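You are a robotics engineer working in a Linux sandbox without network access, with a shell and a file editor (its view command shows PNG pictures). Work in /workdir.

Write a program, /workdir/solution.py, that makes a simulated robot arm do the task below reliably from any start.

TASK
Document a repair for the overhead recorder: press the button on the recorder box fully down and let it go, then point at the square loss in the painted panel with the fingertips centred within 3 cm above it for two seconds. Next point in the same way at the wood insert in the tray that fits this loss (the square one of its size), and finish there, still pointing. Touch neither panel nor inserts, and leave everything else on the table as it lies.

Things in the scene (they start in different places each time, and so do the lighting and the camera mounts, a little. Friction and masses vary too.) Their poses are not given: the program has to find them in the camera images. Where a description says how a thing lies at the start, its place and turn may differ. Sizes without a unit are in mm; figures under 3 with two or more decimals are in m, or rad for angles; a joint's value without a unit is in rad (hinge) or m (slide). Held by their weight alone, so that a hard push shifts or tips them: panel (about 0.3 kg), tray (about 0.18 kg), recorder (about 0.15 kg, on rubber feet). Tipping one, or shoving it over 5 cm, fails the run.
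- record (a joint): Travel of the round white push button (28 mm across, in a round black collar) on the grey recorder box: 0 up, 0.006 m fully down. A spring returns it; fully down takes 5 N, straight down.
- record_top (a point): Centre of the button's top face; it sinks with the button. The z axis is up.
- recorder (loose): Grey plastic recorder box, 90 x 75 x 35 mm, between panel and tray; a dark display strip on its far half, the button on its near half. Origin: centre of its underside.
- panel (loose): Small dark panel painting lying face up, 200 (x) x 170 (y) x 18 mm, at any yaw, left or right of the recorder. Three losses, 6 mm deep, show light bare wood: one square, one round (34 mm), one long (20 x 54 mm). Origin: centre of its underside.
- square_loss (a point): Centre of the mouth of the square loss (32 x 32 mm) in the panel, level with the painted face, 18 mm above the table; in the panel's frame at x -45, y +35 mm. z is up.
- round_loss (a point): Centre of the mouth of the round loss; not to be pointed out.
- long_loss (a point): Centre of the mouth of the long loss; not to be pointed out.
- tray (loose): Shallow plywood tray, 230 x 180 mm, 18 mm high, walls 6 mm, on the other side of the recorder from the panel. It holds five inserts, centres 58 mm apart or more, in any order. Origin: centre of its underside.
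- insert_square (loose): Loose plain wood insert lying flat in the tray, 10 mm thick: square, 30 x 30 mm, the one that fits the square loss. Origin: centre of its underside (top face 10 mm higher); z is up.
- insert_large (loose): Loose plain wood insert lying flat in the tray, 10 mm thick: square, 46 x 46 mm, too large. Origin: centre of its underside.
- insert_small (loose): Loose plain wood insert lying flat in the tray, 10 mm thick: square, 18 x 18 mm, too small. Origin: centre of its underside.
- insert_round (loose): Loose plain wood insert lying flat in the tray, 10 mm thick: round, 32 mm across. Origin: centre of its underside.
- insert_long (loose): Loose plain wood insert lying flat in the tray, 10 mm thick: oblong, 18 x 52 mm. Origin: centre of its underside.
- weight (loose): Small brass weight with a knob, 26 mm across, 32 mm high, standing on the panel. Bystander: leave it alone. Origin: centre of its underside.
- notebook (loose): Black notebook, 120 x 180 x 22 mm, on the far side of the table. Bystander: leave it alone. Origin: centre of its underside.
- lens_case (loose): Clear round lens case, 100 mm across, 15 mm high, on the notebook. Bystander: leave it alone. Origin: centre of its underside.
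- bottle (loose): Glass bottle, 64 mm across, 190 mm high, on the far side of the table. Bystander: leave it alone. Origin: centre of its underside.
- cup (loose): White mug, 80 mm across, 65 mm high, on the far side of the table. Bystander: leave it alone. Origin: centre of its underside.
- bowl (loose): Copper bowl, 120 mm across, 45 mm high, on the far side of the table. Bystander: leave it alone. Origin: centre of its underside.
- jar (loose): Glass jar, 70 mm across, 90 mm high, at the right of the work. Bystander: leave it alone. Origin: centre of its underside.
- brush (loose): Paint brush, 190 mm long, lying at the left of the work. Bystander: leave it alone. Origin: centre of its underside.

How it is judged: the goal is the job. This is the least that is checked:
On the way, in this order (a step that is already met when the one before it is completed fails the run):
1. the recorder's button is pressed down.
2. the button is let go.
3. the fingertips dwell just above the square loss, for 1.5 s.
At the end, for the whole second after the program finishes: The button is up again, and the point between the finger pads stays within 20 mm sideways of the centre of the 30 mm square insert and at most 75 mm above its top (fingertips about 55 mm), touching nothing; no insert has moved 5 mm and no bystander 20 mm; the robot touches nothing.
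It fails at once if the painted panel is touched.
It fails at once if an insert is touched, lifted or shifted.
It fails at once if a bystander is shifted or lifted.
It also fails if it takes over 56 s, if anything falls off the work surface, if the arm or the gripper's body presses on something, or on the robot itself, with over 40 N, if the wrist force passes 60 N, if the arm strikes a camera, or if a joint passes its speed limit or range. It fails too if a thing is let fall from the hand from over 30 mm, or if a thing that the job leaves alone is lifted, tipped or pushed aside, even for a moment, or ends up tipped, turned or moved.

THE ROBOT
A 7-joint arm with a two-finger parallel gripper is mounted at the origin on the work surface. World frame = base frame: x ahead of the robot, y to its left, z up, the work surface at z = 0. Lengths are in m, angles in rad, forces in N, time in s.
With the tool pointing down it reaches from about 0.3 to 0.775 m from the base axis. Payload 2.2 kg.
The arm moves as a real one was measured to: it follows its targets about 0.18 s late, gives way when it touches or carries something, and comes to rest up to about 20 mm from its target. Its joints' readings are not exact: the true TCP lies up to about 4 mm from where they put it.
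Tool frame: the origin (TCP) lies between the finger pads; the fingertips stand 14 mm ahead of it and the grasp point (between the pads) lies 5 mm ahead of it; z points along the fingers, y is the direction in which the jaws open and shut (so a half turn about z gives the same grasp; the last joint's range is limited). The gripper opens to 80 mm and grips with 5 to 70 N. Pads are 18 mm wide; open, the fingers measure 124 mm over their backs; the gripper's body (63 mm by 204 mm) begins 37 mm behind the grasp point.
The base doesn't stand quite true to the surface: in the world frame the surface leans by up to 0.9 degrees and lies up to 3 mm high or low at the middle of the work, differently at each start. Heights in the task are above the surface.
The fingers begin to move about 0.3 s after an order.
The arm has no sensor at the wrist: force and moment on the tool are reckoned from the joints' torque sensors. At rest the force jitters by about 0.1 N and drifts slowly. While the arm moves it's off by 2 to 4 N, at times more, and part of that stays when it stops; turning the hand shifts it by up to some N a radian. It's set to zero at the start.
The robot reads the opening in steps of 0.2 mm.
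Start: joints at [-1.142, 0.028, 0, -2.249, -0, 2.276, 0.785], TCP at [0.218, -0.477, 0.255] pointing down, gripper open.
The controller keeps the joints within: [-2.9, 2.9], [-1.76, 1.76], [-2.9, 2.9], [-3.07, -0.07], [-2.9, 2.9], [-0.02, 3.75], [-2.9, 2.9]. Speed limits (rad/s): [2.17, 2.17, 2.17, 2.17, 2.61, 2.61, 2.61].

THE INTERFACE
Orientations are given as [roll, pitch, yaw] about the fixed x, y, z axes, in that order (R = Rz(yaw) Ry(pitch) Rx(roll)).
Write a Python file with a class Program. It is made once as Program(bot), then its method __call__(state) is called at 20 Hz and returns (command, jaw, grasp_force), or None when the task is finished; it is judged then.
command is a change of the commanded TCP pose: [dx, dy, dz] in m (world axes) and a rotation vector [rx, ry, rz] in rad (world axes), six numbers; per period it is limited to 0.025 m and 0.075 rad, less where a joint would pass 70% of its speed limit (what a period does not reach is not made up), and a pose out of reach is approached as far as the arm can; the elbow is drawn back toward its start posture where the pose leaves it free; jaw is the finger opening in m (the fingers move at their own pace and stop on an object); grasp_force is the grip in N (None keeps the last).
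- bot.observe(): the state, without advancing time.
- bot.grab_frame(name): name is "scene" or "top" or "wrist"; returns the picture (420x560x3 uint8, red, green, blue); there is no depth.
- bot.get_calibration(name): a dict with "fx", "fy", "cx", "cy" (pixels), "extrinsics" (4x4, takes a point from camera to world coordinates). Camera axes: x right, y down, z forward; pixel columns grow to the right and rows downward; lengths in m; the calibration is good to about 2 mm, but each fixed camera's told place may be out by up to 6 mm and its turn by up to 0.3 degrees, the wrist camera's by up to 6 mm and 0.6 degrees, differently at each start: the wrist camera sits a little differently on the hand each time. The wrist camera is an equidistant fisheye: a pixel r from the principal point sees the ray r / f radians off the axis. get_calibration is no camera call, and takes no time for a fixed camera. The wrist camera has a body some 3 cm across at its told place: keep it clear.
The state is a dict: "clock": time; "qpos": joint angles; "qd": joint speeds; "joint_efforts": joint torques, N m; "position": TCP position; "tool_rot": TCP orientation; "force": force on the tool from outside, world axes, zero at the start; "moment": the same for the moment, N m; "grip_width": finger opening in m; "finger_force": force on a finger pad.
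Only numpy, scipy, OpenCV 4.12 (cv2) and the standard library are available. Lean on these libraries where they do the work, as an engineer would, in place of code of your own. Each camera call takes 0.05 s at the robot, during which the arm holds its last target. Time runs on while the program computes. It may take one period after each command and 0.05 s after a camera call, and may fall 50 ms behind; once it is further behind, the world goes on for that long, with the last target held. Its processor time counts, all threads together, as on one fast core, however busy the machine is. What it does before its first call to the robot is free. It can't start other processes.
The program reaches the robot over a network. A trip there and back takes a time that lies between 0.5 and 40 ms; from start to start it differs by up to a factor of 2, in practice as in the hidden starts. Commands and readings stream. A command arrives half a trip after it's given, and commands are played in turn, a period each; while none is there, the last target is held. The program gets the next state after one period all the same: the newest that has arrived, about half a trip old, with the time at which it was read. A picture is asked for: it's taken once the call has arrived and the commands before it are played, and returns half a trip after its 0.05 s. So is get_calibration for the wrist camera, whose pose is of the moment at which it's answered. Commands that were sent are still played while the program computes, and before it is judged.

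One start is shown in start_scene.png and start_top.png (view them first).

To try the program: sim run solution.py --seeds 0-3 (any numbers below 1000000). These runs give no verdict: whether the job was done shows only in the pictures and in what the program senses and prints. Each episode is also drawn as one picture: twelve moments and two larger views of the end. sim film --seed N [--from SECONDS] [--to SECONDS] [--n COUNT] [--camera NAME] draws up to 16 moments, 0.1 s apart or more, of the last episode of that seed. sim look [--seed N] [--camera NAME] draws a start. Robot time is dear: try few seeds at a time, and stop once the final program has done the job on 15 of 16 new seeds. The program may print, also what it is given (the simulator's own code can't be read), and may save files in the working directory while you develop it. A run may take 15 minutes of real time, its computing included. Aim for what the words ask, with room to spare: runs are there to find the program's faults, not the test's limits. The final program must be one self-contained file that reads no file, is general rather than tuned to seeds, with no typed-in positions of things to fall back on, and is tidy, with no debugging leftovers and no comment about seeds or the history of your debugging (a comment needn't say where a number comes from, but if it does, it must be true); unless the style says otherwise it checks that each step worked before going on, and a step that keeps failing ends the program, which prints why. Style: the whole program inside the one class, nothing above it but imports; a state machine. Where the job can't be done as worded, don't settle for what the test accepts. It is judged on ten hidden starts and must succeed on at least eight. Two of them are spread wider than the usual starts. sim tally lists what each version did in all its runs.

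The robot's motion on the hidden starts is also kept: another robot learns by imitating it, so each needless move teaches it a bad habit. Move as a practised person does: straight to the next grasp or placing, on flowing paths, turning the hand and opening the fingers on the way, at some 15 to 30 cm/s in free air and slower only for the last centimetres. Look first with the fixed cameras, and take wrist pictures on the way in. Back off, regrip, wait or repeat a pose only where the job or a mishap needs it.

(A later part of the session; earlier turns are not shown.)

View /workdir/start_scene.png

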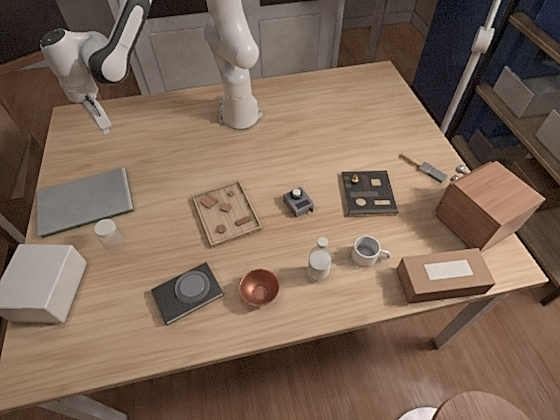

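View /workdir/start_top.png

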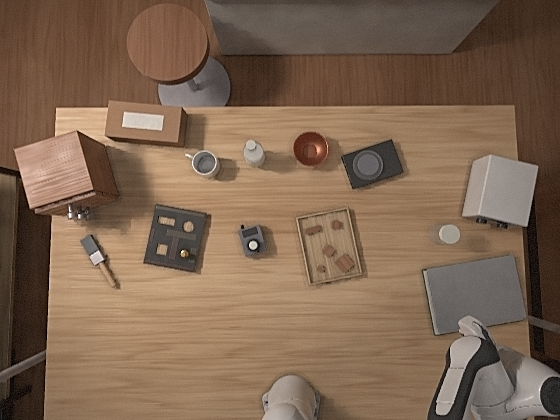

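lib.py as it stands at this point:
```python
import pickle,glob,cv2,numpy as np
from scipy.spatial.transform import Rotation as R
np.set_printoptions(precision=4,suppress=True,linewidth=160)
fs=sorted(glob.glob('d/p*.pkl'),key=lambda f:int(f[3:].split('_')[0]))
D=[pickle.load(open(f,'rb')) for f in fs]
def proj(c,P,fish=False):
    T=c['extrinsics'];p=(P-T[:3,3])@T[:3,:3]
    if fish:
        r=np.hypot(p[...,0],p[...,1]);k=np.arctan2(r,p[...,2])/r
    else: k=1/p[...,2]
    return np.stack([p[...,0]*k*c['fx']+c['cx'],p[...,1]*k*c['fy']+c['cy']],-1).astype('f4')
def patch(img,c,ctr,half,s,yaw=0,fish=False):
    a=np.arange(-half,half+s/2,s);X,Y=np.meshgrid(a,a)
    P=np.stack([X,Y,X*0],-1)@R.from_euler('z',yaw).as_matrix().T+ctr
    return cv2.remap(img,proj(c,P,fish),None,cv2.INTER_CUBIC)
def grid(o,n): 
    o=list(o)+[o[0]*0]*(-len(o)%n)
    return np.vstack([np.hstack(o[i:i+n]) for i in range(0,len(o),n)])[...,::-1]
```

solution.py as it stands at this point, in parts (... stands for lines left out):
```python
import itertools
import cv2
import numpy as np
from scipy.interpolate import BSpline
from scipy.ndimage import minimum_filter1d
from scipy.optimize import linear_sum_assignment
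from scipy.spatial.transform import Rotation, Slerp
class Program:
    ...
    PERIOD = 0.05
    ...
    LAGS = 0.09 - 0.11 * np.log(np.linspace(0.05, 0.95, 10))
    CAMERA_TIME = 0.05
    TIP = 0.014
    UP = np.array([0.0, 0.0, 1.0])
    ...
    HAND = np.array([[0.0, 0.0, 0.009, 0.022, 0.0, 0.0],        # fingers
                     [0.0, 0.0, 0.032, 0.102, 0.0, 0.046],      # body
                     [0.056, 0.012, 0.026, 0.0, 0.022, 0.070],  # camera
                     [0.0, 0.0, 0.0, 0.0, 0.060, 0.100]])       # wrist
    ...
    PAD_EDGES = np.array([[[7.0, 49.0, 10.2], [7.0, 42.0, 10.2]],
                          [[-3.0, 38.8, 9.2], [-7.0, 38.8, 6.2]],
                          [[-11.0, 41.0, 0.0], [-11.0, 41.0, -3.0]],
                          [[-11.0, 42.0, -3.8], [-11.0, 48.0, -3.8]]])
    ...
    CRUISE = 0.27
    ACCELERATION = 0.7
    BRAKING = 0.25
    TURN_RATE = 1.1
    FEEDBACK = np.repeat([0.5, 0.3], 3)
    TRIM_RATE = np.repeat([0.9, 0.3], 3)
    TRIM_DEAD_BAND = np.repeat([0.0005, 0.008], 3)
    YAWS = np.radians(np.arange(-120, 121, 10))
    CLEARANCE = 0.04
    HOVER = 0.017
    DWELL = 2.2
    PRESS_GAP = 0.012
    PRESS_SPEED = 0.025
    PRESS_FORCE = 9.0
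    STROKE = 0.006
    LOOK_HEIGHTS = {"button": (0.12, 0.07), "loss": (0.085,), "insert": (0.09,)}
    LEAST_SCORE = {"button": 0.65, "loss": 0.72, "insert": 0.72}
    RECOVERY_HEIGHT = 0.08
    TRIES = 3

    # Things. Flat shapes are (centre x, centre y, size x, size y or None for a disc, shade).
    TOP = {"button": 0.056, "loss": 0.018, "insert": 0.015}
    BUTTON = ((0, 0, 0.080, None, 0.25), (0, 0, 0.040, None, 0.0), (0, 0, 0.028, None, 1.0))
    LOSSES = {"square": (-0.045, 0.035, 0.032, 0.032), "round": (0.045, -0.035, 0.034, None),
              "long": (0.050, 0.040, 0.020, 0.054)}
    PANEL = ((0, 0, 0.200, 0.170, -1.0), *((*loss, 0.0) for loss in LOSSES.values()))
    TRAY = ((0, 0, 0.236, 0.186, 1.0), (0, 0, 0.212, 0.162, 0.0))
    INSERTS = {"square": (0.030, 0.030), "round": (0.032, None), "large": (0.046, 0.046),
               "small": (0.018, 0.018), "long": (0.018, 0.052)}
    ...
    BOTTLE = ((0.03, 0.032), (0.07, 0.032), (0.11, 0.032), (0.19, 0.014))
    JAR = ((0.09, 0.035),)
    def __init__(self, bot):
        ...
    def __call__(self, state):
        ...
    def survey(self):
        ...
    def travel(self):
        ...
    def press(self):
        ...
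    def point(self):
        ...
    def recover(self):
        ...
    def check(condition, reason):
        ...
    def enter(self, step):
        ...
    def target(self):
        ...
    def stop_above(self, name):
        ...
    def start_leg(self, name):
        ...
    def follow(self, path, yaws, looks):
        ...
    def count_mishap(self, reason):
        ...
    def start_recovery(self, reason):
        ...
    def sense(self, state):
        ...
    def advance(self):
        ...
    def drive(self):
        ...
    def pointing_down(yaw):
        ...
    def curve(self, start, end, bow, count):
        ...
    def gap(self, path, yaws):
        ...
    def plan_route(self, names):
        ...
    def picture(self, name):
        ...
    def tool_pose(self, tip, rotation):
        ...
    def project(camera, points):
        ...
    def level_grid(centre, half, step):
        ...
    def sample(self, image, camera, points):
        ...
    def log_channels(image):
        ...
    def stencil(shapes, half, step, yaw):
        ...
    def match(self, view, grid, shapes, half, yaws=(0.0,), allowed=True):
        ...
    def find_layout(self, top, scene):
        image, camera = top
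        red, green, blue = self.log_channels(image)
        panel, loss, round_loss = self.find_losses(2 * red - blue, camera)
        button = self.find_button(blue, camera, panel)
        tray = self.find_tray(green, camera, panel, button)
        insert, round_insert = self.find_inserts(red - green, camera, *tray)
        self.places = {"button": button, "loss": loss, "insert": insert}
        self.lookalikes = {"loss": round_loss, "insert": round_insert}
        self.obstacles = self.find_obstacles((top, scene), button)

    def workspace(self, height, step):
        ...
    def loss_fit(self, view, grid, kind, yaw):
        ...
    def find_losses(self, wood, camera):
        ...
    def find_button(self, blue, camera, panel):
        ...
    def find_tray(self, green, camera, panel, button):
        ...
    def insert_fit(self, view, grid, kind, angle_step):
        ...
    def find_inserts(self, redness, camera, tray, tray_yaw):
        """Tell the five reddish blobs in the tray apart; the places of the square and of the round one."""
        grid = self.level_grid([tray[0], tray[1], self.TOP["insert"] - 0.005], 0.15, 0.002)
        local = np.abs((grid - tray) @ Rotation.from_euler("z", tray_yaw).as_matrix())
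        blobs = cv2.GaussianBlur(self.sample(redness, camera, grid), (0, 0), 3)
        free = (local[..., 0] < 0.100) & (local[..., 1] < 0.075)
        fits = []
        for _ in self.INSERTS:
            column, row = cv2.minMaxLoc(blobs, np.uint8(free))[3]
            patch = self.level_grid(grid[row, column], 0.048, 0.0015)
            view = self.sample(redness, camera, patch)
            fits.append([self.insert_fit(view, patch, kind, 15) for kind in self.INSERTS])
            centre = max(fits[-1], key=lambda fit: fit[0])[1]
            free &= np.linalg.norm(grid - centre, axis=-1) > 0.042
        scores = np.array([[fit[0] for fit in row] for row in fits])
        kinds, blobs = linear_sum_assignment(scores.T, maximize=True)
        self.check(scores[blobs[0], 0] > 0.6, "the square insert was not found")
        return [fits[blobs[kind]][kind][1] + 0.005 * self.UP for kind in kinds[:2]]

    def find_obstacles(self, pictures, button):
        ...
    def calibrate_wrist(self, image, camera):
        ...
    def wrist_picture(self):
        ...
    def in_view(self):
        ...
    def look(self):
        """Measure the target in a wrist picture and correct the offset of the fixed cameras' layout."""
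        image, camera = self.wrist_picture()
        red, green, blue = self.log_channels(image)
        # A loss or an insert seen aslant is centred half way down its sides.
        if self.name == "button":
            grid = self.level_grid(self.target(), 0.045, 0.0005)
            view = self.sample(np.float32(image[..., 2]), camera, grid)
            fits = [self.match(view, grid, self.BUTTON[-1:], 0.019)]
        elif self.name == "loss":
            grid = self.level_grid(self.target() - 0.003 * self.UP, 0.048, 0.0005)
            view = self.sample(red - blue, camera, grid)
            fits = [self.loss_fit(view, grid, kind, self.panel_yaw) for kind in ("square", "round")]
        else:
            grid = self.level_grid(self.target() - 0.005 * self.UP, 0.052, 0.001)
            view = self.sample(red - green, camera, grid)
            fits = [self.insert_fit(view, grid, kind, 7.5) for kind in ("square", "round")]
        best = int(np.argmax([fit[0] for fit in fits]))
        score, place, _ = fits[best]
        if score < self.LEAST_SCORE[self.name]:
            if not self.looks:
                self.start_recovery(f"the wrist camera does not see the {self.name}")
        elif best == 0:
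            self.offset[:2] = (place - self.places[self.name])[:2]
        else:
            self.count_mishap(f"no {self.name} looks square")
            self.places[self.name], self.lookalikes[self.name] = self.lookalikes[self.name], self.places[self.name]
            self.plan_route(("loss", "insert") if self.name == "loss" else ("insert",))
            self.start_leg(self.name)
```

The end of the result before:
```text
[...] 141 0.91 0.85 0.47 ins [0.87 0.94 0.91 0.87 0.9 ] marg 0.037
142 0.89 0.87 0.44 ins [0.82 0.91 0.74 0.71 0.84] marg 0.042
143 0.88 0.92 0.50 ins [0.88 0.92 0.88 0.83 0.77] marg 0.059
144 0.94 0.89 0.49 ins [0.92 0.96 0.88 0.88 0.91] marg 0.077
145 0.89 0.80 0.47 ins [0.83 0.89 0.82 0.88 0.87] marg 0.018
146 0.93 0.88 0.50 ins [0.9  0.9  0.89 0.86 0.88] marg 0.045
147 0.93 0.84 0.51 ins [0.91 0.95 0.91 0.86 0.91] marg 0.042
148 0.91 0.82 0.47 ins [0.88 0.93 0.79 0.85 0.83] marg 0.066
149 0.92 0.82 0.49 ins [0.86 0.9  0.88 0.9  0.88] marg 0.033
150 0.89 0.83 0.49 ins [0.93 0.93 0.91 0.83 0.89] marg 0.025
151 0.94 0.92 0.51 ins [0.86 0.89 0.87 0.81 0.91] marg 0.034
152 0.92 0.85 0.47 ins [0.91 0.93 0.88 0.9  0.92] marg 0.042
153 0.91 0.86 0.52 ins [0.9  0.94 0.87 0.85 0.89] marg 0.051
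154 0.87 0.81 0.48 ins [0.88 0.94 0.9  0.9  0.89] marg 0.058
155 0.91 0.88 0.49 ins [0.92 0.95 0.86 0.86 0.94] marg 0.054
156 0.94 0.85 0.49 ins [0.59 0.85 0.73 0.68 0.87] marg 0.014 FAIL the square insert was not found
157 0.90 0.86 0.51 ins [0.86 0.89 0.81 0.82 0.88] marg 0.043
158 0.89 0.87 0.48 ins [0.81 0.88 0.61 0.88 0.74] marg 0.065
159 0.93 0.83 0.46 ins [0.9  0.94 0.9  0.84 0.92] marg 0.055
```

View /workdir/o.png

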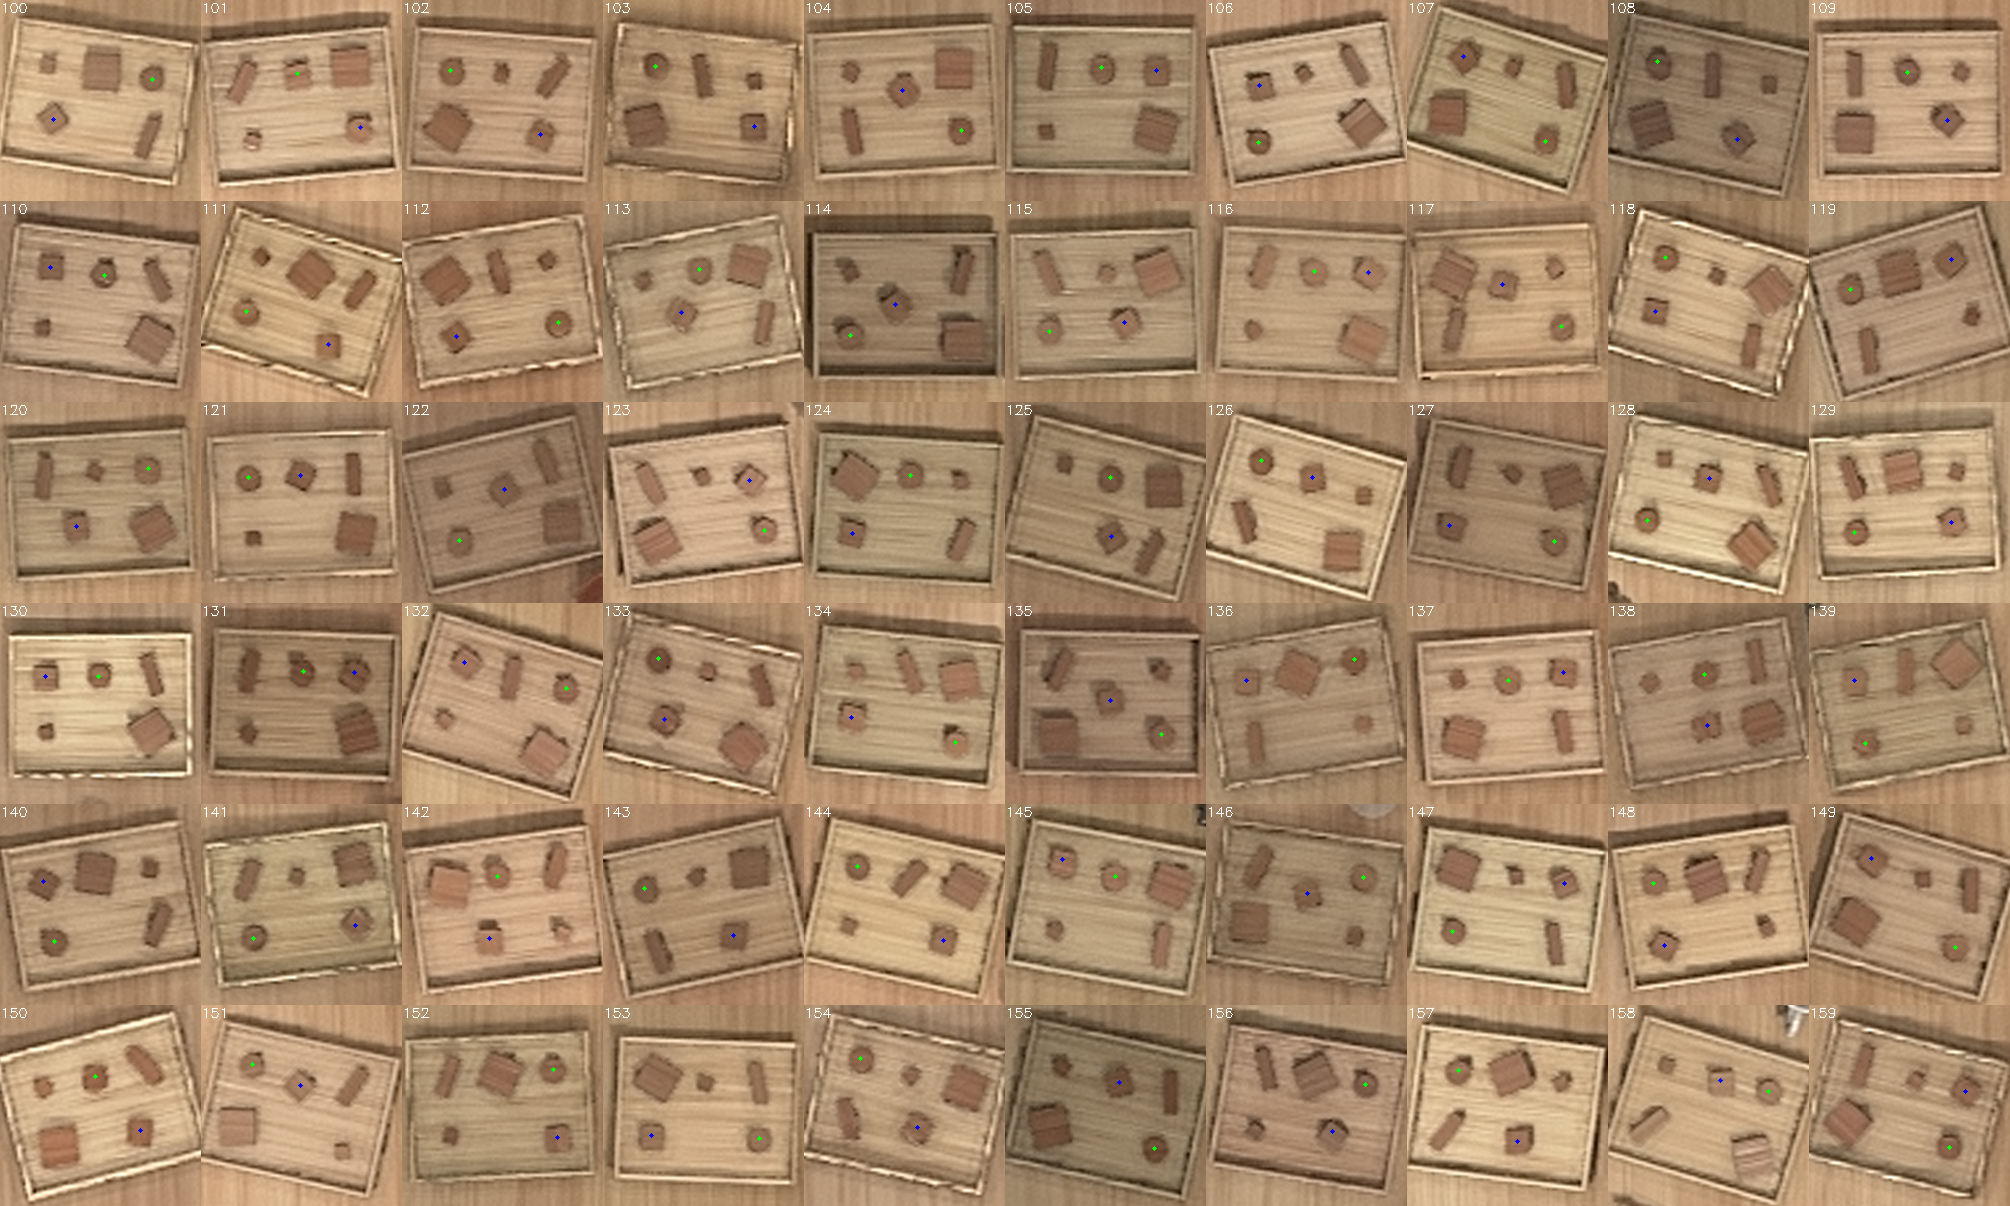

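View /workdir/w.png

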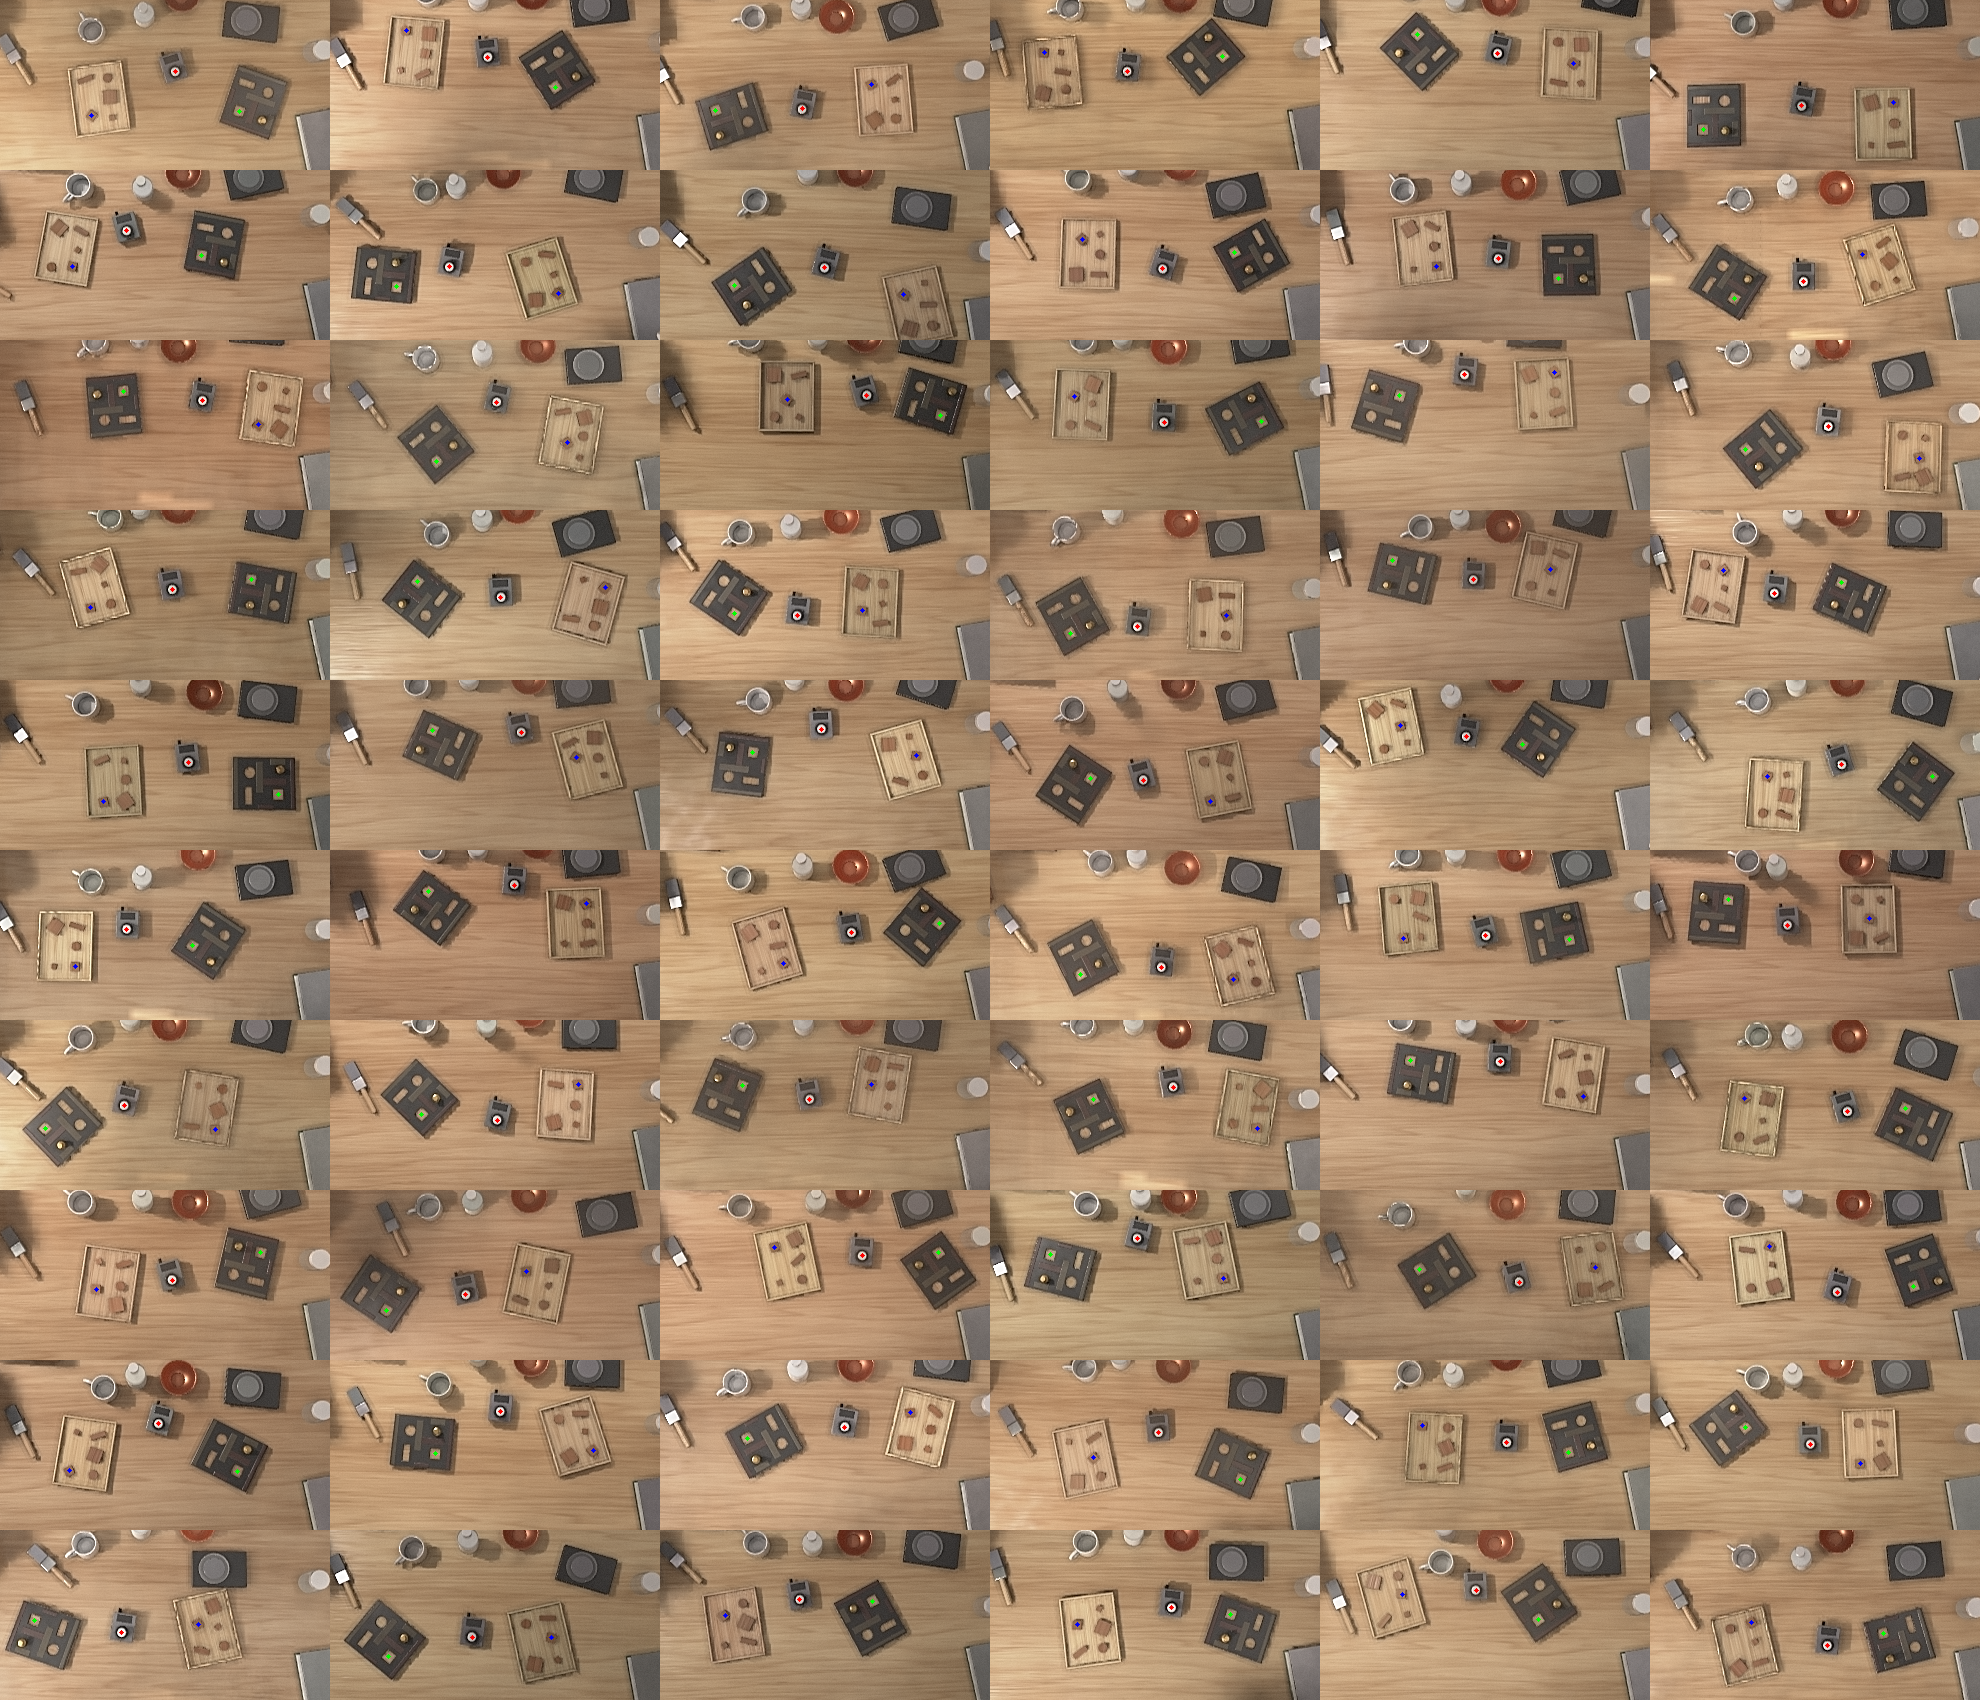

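```bash
cd /workdir; cat > ft.py <<'E'
from lib import *
import sys
from solution import Program
T=np.eye(4);T[:3,3]=np.mean([d['top'][1]['extrinsics'][:3,3] for d in D],0);T[:3,:3]=R.from_matrix([d['top'][1]['extrinsics'][:3,:3] for d in D]).mean().as_matrix()
cam=dict(D[0]['top'][1],extrinsics=T,fisheye=False)
class P(Program):
    def check(s,c,r):
        l=sys._getframe(1).f_locals
        if 'scores' in l: S=l['scores'][l['blobs']];s.m=(S[0,0],S[0,0]-S[0,1]+S[1,1]-S[1,0])
    def find_obstacles(s,*a):return []
    def find_tray(s,*a):s.tr=super().find_tray(*a);return s.tr
ws=(0,.05,.1,.2,.35,.6);res=[]
for k in range(60):
    im=cv2.imread('pics/look_%d.png'%(k+2))[...,::-1].copy();p=P(None);p.find_layout((im,cam),None);r,g,b=p.log_channels(im);o=[]
    for w in ws:
        q=p.find_inserts(r-g-w*g,cam,*p.tr)[0];same=np.linalg.norm(q-p.places['insert'])<.01;o.append((p.m[0],p.m[1]*(1 if same else -1)))
    res.append(o)
    if min(x[1] for x in o)<.008 or min(x[0] for x in o)<.7:print(k+100,np.round(o,3).T)
res=np.array(res);print(res.mean(0).T,np.sort(res,0)[:3].transpose(2,0,1))
# wrist pictures
import pickle,glob
W=[]
for k in range(15,27):
    L=pickle.load(open('L/%d.pkl'%k,'rb'));x=[q for q in L['pics'] if q['name']=='insert'][-1];r,g,b=p.log_channels(x['img']);G=p.level_grid(x['target']-.005*p.UP,.052,.001)
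    W.append([[p.insert_fit(p.sample(r-g-w*g,x['cam'],G),G,n,7.5)[0] for n in('square','round')] for w in ws])
W=np.array(W);print(W[...,0].min(0),(W[...,0]-W[...,1]).min(0))
E
OMP_NUM_THREADS=1 python3 ft.py
```

```text
101 [[0.884 0.874 0.864 0.846 0.832 0.817]
 [0.002 0.009 0.007 0.013 0.018 0.015]]
142 [[0.816 0.79  0.77  0.75  0.737 0.729]
 [0.042 0.033 0.027 0.016 0.008 0.004]]
156 [[0.594 0.63  0.649 0.67  0.684 0.693]
 [0.014 0.013 0.014 0.01  0.009 0.007]]
[[0.8786 0.8686 0.8598 0.8466 0.8334 0.8199]
 [0.0461 0.0471 0.0469 0.0468 0.0466 0.0454]] [[[0.5942 0.6297 0.6495 0.6699 0.6837 0.6934]
  [0.7972 0.788  0.7701 0.7497 0.737  0.7291]
  [0.8142 0.7895 0.7798 0.7668 0.7521 0.7343]]

 [[0.0016 0.0089 0.0069 0.0102 0.0079 0.0037]
  [0.0135 0.0132 0.0116 0.011  0.0085 0.0073]
  [0.0147 0.0139 0.0143 0.0126 0.0148 0.0119]]]
[0.8661 0.8296 0.7986 0.7592 0.7406 0.7256] [0.0584 0.0593 0.0589 0.0477 0.0463 0.0452]
```

```bash
cd /workdir; python3 - <<'E'
s=open('solution.py').read()
def rep(a,b):
    global s
    assert s.count(a)==1,a
    s=s.replace(a,b)
rep("self.find_inserts(red - green,","self.find_inserts(red - 1.15 * green,")
rep("scores[blobs[0], 0] > 0.6","scores[blobs[0], 0] > 0.45")
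rep("five reddish blobs","five dark red blobs")
rep("""            view = self.sample(red - green, camera, grid)
            fits = [self.insert_fit(view, grid, kind, 7.5) for kind in ("square", "round")]
""","""            # Redness alone ignores shadows; with darkness added it bears glare better.
            views = [self.sample(red - weight * green, camera, grid) for weight in (1.0, 1.25)]
            fits = max(([self.insert_fit(view, grid, kind, 7.5) for kind in ("square", "round")] for view in views),
                       key=lambda pair: max(fit[0] for fit in pair))
""")
rep('"insert": 0.72}','"insert": 0.68}')
open('solution.py','w').write(s)
E
cat solution.py tail.txt > dbg.py; for s in 101 156 158 128 108; do sim run dbg.py --seeds $s-$s | grep -E "ran|look|log|Stop|peaks|recover"; done; python3 ver.py 27 28 29 30 31; cp o.png o1.png; cp w.png w1.png; OMP_NUM_THREADS=1 python3 off.py 20
```

View /workdir/w1.png

View /workdir/o.png

```text
seed 101: ran (18.45 s, 0.11 s of it while the program computed)
  peaks (forces smoothed over 0.04 s; joint_speed as a share of its limit): {'wrist_N': 14.33, 'joint_speed': 0.46}
    look button t 2.87 rel [-48. -49. 107.] off [ 3.5 -4.   0. ] miss 0 [0.77] cpu 0.007
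    look button t 3.44 rel [-4. -3. 52.] off [ 2.5 -2.5  0. ] miss 0 [0.86] cpu 0.006
    look loss t 6.97 rel [ 3.  5. 69.] off [-2.  -2.5 -1.6] miss 0 [0.94 0.85] cpu 0.006
    look insert t 12.62 rel [72. 62. 73.] off [-2.  -2.5 -1.6] miss 1 [0.91 0.95 0.85 0.86] cpu 0.020
    look insert t 14.10 rel [-3. -6. 81.] off [ 2.   2.5 -1.6] miss 0 [0.92 0.86 0.81 0.76] cpu 0.019
    log 27
seed 156: ran (18.34 s, 0.12 s of it while the program computed)
  peaks (forces smoothed over 0.04 s; joint_speed as a share of its limit): {'wrist_N': 15.66, 'joint_speed': 0.24}
    look button t 3.09 rel [-44. -59. 106.] off [2. 4. 0.] miss 0 [0.86] cpu 0.005
    look button t 3.68 rel [-3. -2. 49.] off [1.  5.5 0. ] miss 0 [0.84] cpu 0.005
    look loss t 7.22 rel [ 2.  5. 60.] off [-4.5  5.   0.3] miss 0 [0.93 0.86] cpu 0.006
    look insert t 12.62 rel [ 33. -62.  71.] off [-4.5  5.   0.3] miss 1 [0.89 0.94 0.87 0.88] cpu 0.021
    look insert t 14.05 rel [-8. -6. 77.] off [ 1.5 11.   0.3] miss 0 [0.86 0.8  0.79 0.74] cpu 0.018
    log 28
seed 158: ran (16.58 s, 0.11 s of it while the program computed)
  peaks (forces smoothed over 0.04 s; joint_speed as a share of its limit): {'wrist_N': 13.41, 'joint_speed': 0.25}
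    look button t 2.90 rel [-52. -49. 106.] off [ 7. -1.  0.] miss 0 [0.81] cpu 0.007
    look button t 3.48 rel [-3. -1. 51.] off [ 4. -1.  0.] miss 0 [0.86] cpu 0.005
    look loss t 6.91 rel [ 1.  2. 64.] off [2.  2.5 1.4] miss 0 [0.93 0.86] cpu 0.006
    look insert t 12.37 rel [-13.  -3.  77.] off [8.  1.5 1.4] miss 0 [0.89 0.82 0.8  0.73] cpu 0.023
    log 29
seed 128: ran (16.47 s, 0.11 s of it while the program computed)
  peaks (forces smoothed over 0.04 s; joint_speed as a share of its limit): {'wrist_N': 14.94, 'joint_speed': 0.44}
    look button t 2.92 rel [-50. -49. 107.] off [ 4.5 -6.5  0. ] miss 0 [0.9] cpu 0.005
    look button t 3.49 rel [-4. -5. 51.] off [ 3.  -3.5  0. ] miss 0 [0.89] cpu 0.005
    look loss t 6.83 rel [ 4.  4. 68.] off [-1.  -2.  -0.3] miss 0 [0.94 0.88] cpu 0.006
    look insert t 12.28 rel [-14.  -6.  74.] off [ 2.  -2.  -0.3] miss 0 [0.94 0.88 0.87 0.81] cpu 0.021
    log 30
seed 108: ran (16.77 s, 0.11 s of it while the program computed)
  peaks (forces smoothed over 0.04 s; joint_speed as a share of its limit): {'wrist_N': 16.58, 'joint_speed': 0.27}
    look button t 2.57 rel [-49. -60. 111.] off [ 2.5 -2.5  0. ] miss 0 [0.85] cpu 0.004
    look button t 3.14 rel [-4. -1. 58.] off [0.5 0.  0. ] miss 0 [0.88] cpu 0.004
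    look loss t 6.78 rel [-4. -7. 71.] off [1.  3.  1.2] miss 0 [0.93 0.85] cpu 0.005
    look insert t 12.57 rel [-4.  7. 73.] off [-1.   1.   1.2] miss 0 [0.91 0.85 0.81 0.76] cpu 0.017
    log 31
27 | loss: plane -8.0 (ncc 0.89) hover 26.0 lateral 1.6 | insert: plane +1.0 (ncc 0.97) hover 17.2 lateral 2.0 | recorder moved | [0.5, 0.5]
28 | loss: plane +4.0 (ncc 0.90) hover 12.5 lateral 1.3 | insert: plane -2.5 (ncc 0.93) hover 19.3 lateral 1.1 | recorder moved | [0.0, 0.0]
29 | loss: plane +1.0 (ncc 0.91) hover 17.0 lateral 1.4 | insert: plane -3.0 (ncc 0.96) hover 19.2 lateral 0.8 | recorder moved | [0.0, 0.0]
30 | loss: plane +1.5 (ncc 0.83) hover 15.7 lateral 0.8 | insert: plane -5.5 (ncc 0.95) hover 21.3 lateral 0.8 | recorder moved | [0.5, 0.5]
31 | loss: plane +9.5 (ncc 0.83) hover 6.1 lateral 0.1 | insert: plane +1.5 (ncc 0.92) hover 15.2 lateral 0.8 | recorder moved | [2.1, 2.1]
20 0.18s 0.90 flip 0.55 0.88 0.50 ins [0.91 0.93 0.84 0.78 0.93] marg 0.039 0.006 0.99 [(-10, 0.0), (-10, 0.0), (-10, 0.05)] [0.052 0.045 0.038] 2
21 0.17s 0.91 flip 0.35 0.87 0.50 ins [0.91 0.95 0.91 0.89 0.95] marg 0.053 0.021 0.79 [(-10, 0.0), (-10, 0.0), (10, 0.0)] [0.083 0.083 0.191] 2
22 0.18s 0.92 flip 0.50 0.85 0.45 ins [0.87 0.92 0.94 0.9  0.92] marg 0.045 -0.002 0.73 [(-20, 0.0), (-20, 0.0), (-20, 0.0)] [0.183 0.074 0.065] 2
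23 0.18s 0.93 flip 0.38 0.85 0.51 ins [0.87 0.92 0.91 0.85 0.87] marg 0.055 0.013 1.20 [(-10, 0.0), (-10, 0.0), (10, 0.0)] [0.077 0.077 0.188] 2
24 0.18s 0.92 flip 0.51 0.89 0.48 ins [0.8  0.82 0.67 0.76 0.88] marg 0.040 0.003 0.90 [(0, 0.0), (0, 0.0), (0, 0.0)] [0.039 0.039 0.091] 2
25 0.18s 0.93 flip 0.44 0.87 0.48 ins [0.85 0.9  0.67 0.73 0.78] marg 0.043 0.008 0.94 [(-10, 0.0), (-10, 0.0), (-10, 0.0)] [0.12  0.119 0.085] 2
26 0.18s 0.92 flip 0.47 0.84 0.47 ins [0.82 0.9  0.86 0.81 0.85] marg 0.049 0.000 1.03 [(0, 0.0), (0, 0.0), (0, 0.0)] [0.039 0.039 0.154] 2
27 0.18s 0.93 flip 0.43 0.89 0.42 ins [0.87 0.83 0.87 0.85 0.84] marg 0.034 -0.027 0.92 [(-10, 0.0), (-10, 0.0), (0, 0.0)] [0.071 0.071 0.039] 2
28 0.18s 0.93 flip 0.46 0.85 0.48 ins [0.85 0.64 0.72 0.72 0.86] marg 0.012 -0.012 0.98 [(0, 0.0), (0, 0.0), (0, 0.0)] [0.047 0.043 0.049] 2
29 0.18s 0.89 flip 0.50 0.87 0.48 ins [0.77 0.85 0.52 0.87 0.72] marg 0.069 -0.005 0.84 [(-10, 0.0), (-10, 0.0), (0, 0.0)] [0.121 0.121 0.096] 2
30 0.18s 0.91 flip 0.40 0.87 0.44 ins [0.9  0.94 0.88 0.91 0.86] marg 0.047 0.026 0.71 [(-10, 0.0), (-10, 0.0), (-10, 0.1)] [0.038 0.038 0.062] 2
31 0.18s 0.92 flip 0.39 0.86 0.50 ins [0.8  0.79 0.82 0.81 0.88] marg 0.052 -0.025 0.69 [(-10, 0.0), (-10, 0.0), (-10, 0.0)] [0.18  0.176 0.151] 2
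[-0.2083 -0.3125  0.1667] [2.8355 2.1068 2.2275]
```

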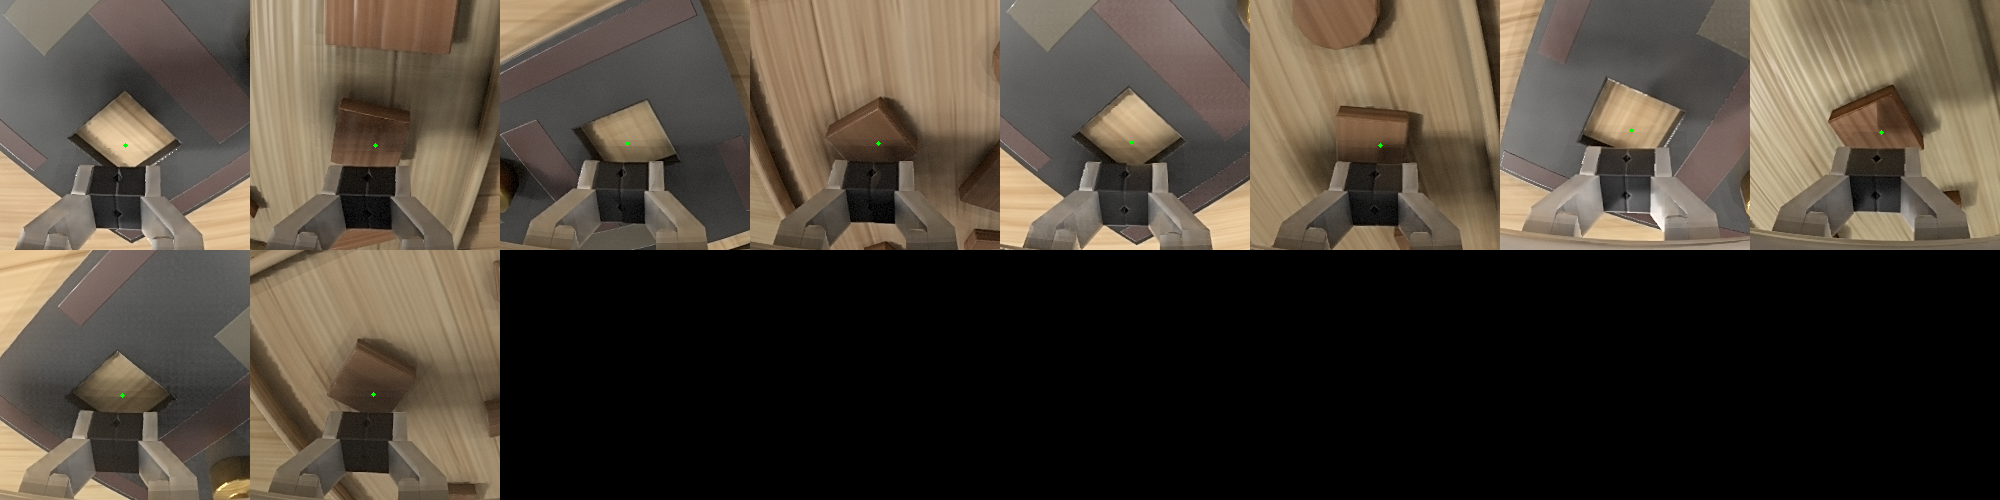

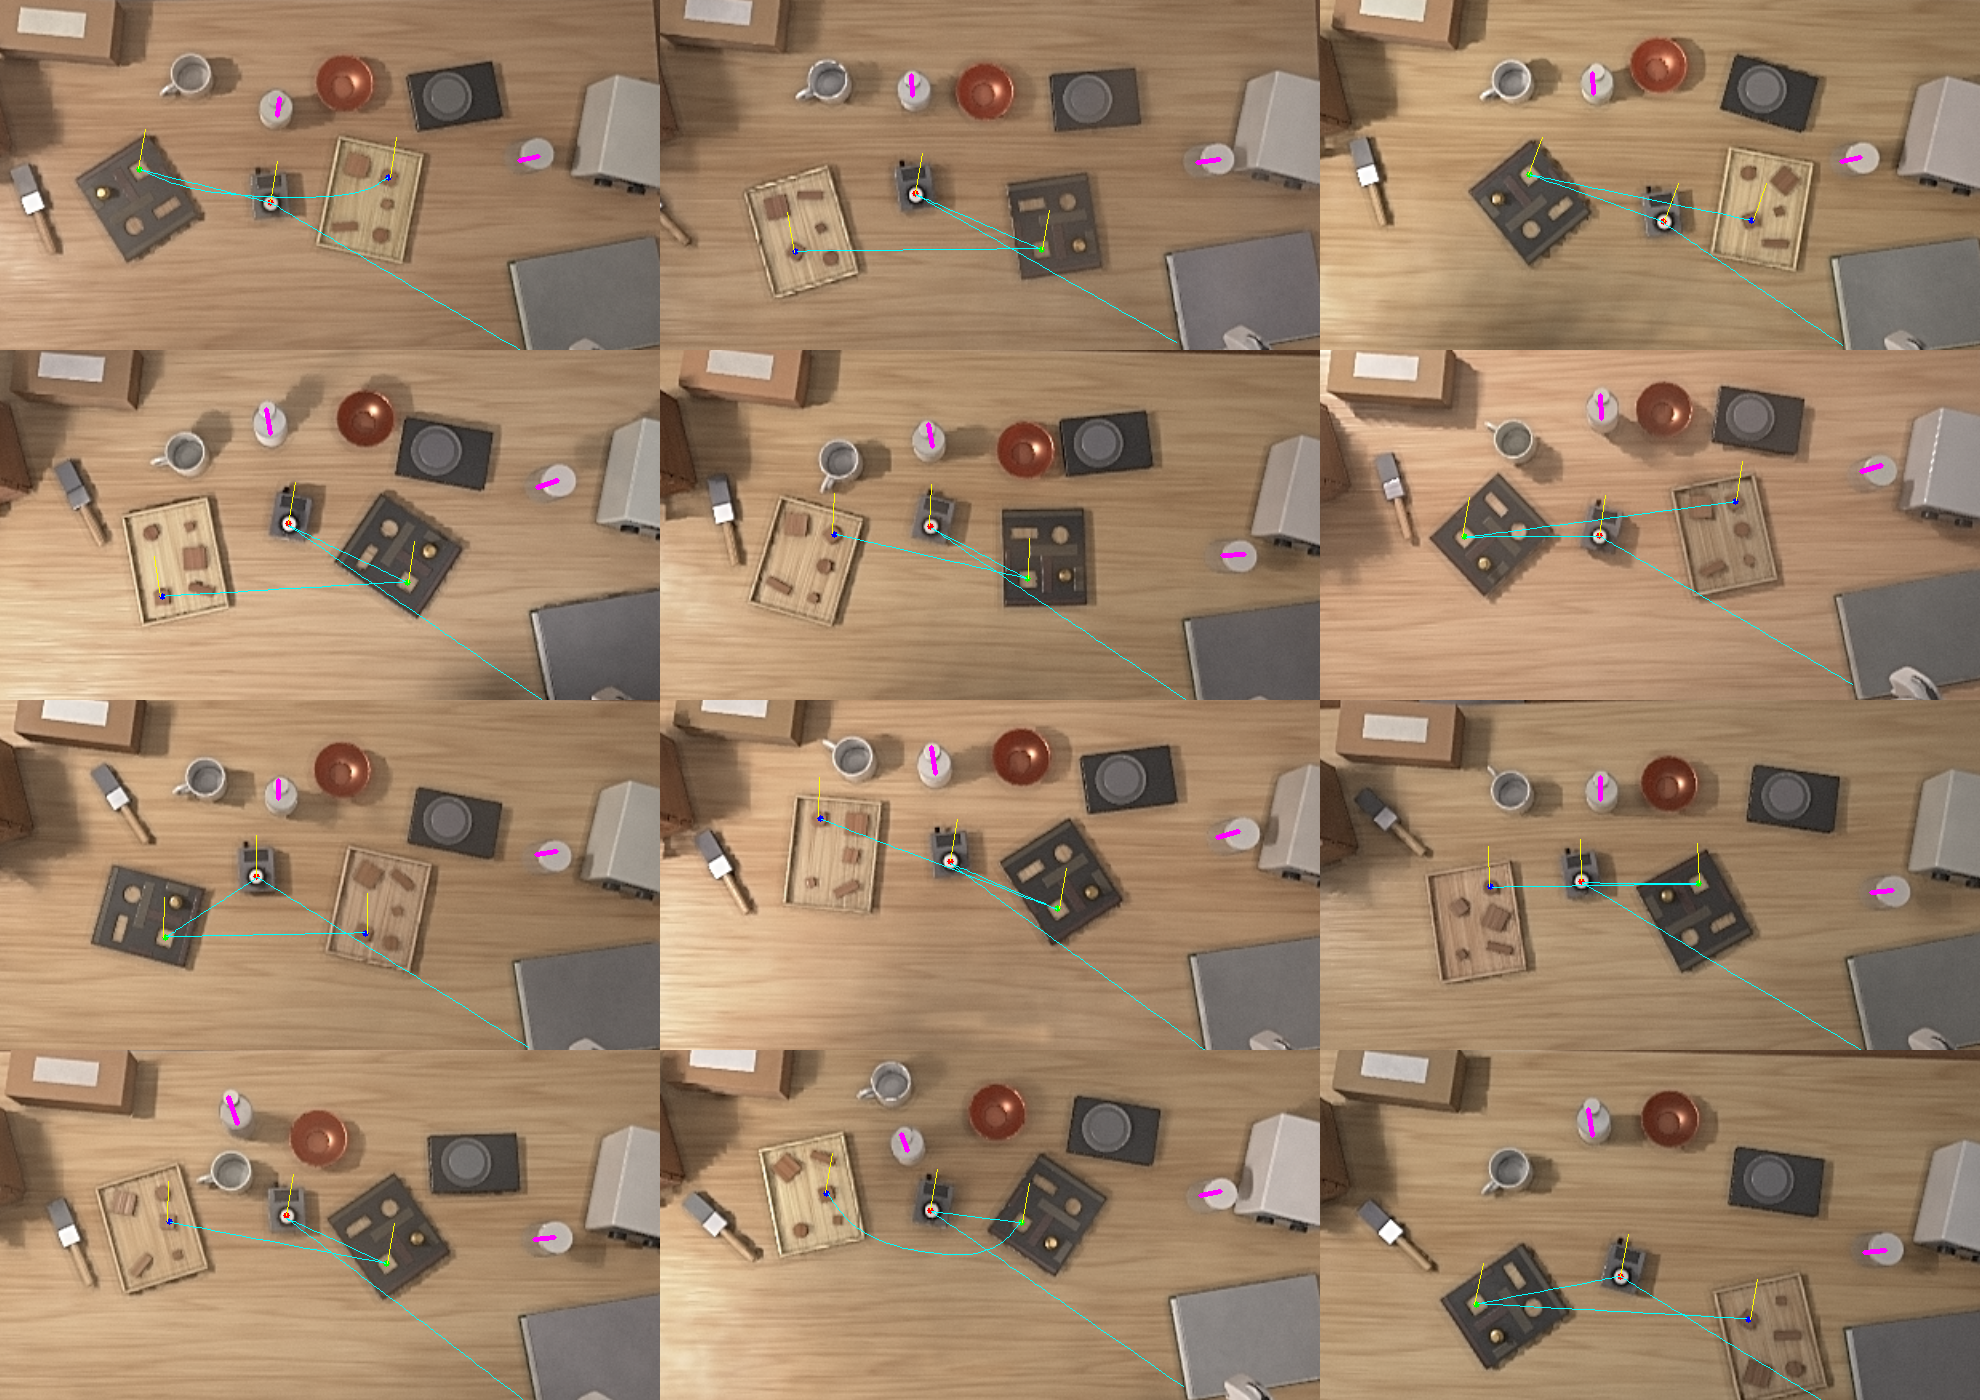

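```bash
cd /workdir; cat > hz.py <<'E'
from lib import *
import sys
from solution import Program
from scipy.optimize import minimize
p=Program(None)
def fit(img,cam,target,yaw0):
    r,g,b=p.log_channels(img);F=cv2.GaussianBlur(r-b,(0,0),1.);best=[]
    a=np.arange(-.115,.1151,.001);X,Y=np.meshgrid(a,a);S=p.stencil(p.PANEL,.115,.001,0);S=cv2.GaussianBlur(S,(0,0),.7)
    band=cv2.dilate(np.uint8((S<-.1)&(S>-.9)),np.ones((5,5)))>0;Pl=np.stack([X+.045,Y-.035,X*0],-1)[band];s=S[band]
    for y in(yaw0,yaw0+np.pi):
        u=p.project(cam,Pl@R.from_euler('z',y).as_matrix().T+target);ok=(u>12).all(1)&(u[:,0]<548)&(u[:,1]<np.where(abs(u[:,0]-250)<120,285,350))
        def f(x):
            v=p.sample(F,cam,(Pl[ok]@R.from_euler('z',y+x[3]/100).as_matrix().T+target+x[:3]/1e3)[None])[0];return -np.corrcoef(v,s[ok])[0,1]
        for z in(-5,0,5):
            o=minimize(f,[0,0,z,0],method='Nelder-Mead',options=dict(initial_simplex=np.r_[np.zeros((1,4)),np.eye(4)*2]+[0,0,z,0],xatol=.05,fatol=1e-4));best.append((o.fun,*o.x))
    return np.array(min(best))
np.set_printoptions(precision=2)
for k in sys.argv[1:]:
    L=pickle.load(open('L/%s.pkl'%k,'rb'));d=L['dw']['loss'];x=[q for q in L['pics'] if q['name']=='loss'][-1]
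    a=fit(x['img'],x['cam'],d['target'],L['pyaw']);b=fit(d['img'],d['cam'],d['target'],L['pyaw']);e=(d['tip']-d['target'])*1e3-b[1:4]
    print(k,'approach',a,'dwell',b,'true hover %.1f lateral %.1f'%(e[2],np.hypot(*e[:2])))
E
python3 hz.py $(seq 19 31)
cat > sc.py <<'E'
from lib import *
from solution import Program
p=Program(None)
for i,d in enumerate(D):
    if 12<=i<20:continue
    pics=[(d[n][0],dict(d[n][1],fisheye=False)) for n in('top','scene')];p.find_layout(*pics);o=[]
    pl=[p.places['insert'],p.lookalikes['insert']][::-1 if i in(27,28) else 1]
    for im,c in pics:
      r,g,b=p.log_channels(im)
      for w in(1,1.15):
        m=[]
        for q in pl:
            G=p.level_grid(q-.005*p.UP,.051,.001);v=p.sample(r-w*g,c,G);m.append(p.insert_fit(v,G,'square',7.5)[0]-p.insert_fit(v,G,'round',15)[0])
        o.append(m[0]-m[1])
    print(i,np.round(o,3))
E
python3 sc.py
```

```text
19 approach [-0.93  1.46 -0.18 -0.31 -2.5 ] dwell [-0.97  0.86  0.94 -1.13 -2.26] true hover 16.1 lateral 1.6
20 approach [-0.9  -0.52  0.17 -3.83 -3.83] dwell [-0.96 -2.22  3.01 -6.15 -3.51] true hover 21.2 lateral 4.4
21 approach [-0.93  1.45 -1.48  1.62 -2.  ] dwell [-0.91  2.21 -0.54  2.   -2.06] true hover 16.0 lateral 3.8
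22 approach [-0.92 -0.22 -0.38 -1.87 -3.22] dwell [-0.92 -0.59  1.5  -1.59 -3.14] true hover 17.6 lateral 2.2
23 approach [-0.9   1.63 -1.74  0.97 -1.08] dwell [-0.86  2.1  -0.7   1.6  -0.85] true hover 16.3 lateral 3.8
24 approach [-0.91 -1.17 -0.06 -4.96 -3.35] dwell [-0.88 -1.41  1.34 -3.49 -3.25] true hover 21.3 lateral 1.2
25 approach [-0.91 -0.29 -0.46 -2.77 -1.91] dwell [-0.91 -2.    0.54 -1.83 -1.21] true hover 17.8 lateral 1.7
26 approach [-0.9  -0.72 -0.26 -4.45 -3.49] dwell [-0.91 -1.29  0.6  -1.61 -3.35] true hover 19.3 lateral 1.4
27 approach [-0.93  0.46 -0.63 -1.48 -3.04] dwell [-0.89  1.12  0.45  0.5  -3.06] true hover 17.5 lateral 2.3
28 approach [-0.94  1.79 -0.88 -0.95 -3.37] dwell [-0.96  1.35  0.38 -1.03 -3.44] true hover 17.5 lateral 0.3
29 approach [-0.9   0.66 -1.62 -1.49 -2.05] dwell [-0.87  1.25 -0.49  1.36 -2.33] true hover 16.6 lateral 2.7
30 approach [-0.92  0.17 -0.16 -2.18 -5.52] dwell [-0.92  0.65  1.14 -0.25 -5.33] true hover 17.5 lateral 1.5
31 approach [-0.89  1.33 -0.48 -1.52 -1.92] dwell [-0.88 -0.33  0.78  0.1  -1.53] true hover 15.4 lateral 0.9
0 [0.025 0.02  0.061 0.061]
1 [0.053 0.065 0.05  0.057]
2 [0.056 0.062 0.05  0.056]
3 [0.056 0.062 0.077 0.088]
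4 [0.058 0.059 0.061 0.065]
5 [0.078 0.081 0.077 0.083]
6 [0.055 0.057 0.023 0.01 ]
7 [0.041 0.047 0.056 0.076]
8 [0.006 0.014 0.074 0.068]
9 [0.046 0.036 0.051 0.049]
10 [0.029 0.029 0.048 0.053]
11 [0.052 0.061 0.063 0.067]
20 [0.045 0.048 0.063 0.065]
21 [0.074 0.078 0.051 0.063]
22 [0.041 0.046 0.059 0.067]
23 [0.067 0.067 0.07  0.061]
24 [0.048 0.044 0.058 0.05 ]
25 [0.039 0.048 0.062 0.072]
26 [0.058 0.05  0.049 0.051]
27 [ 0.004 -0.009  0.038  0.045]
28 [0.009 0.003 0.061 0.057]
29 [0.072 0.061 0.079 0.081]
30 [0.066 0.07  0.07  0.076]
31 [0.027 0.025 0.07  0.069]
```

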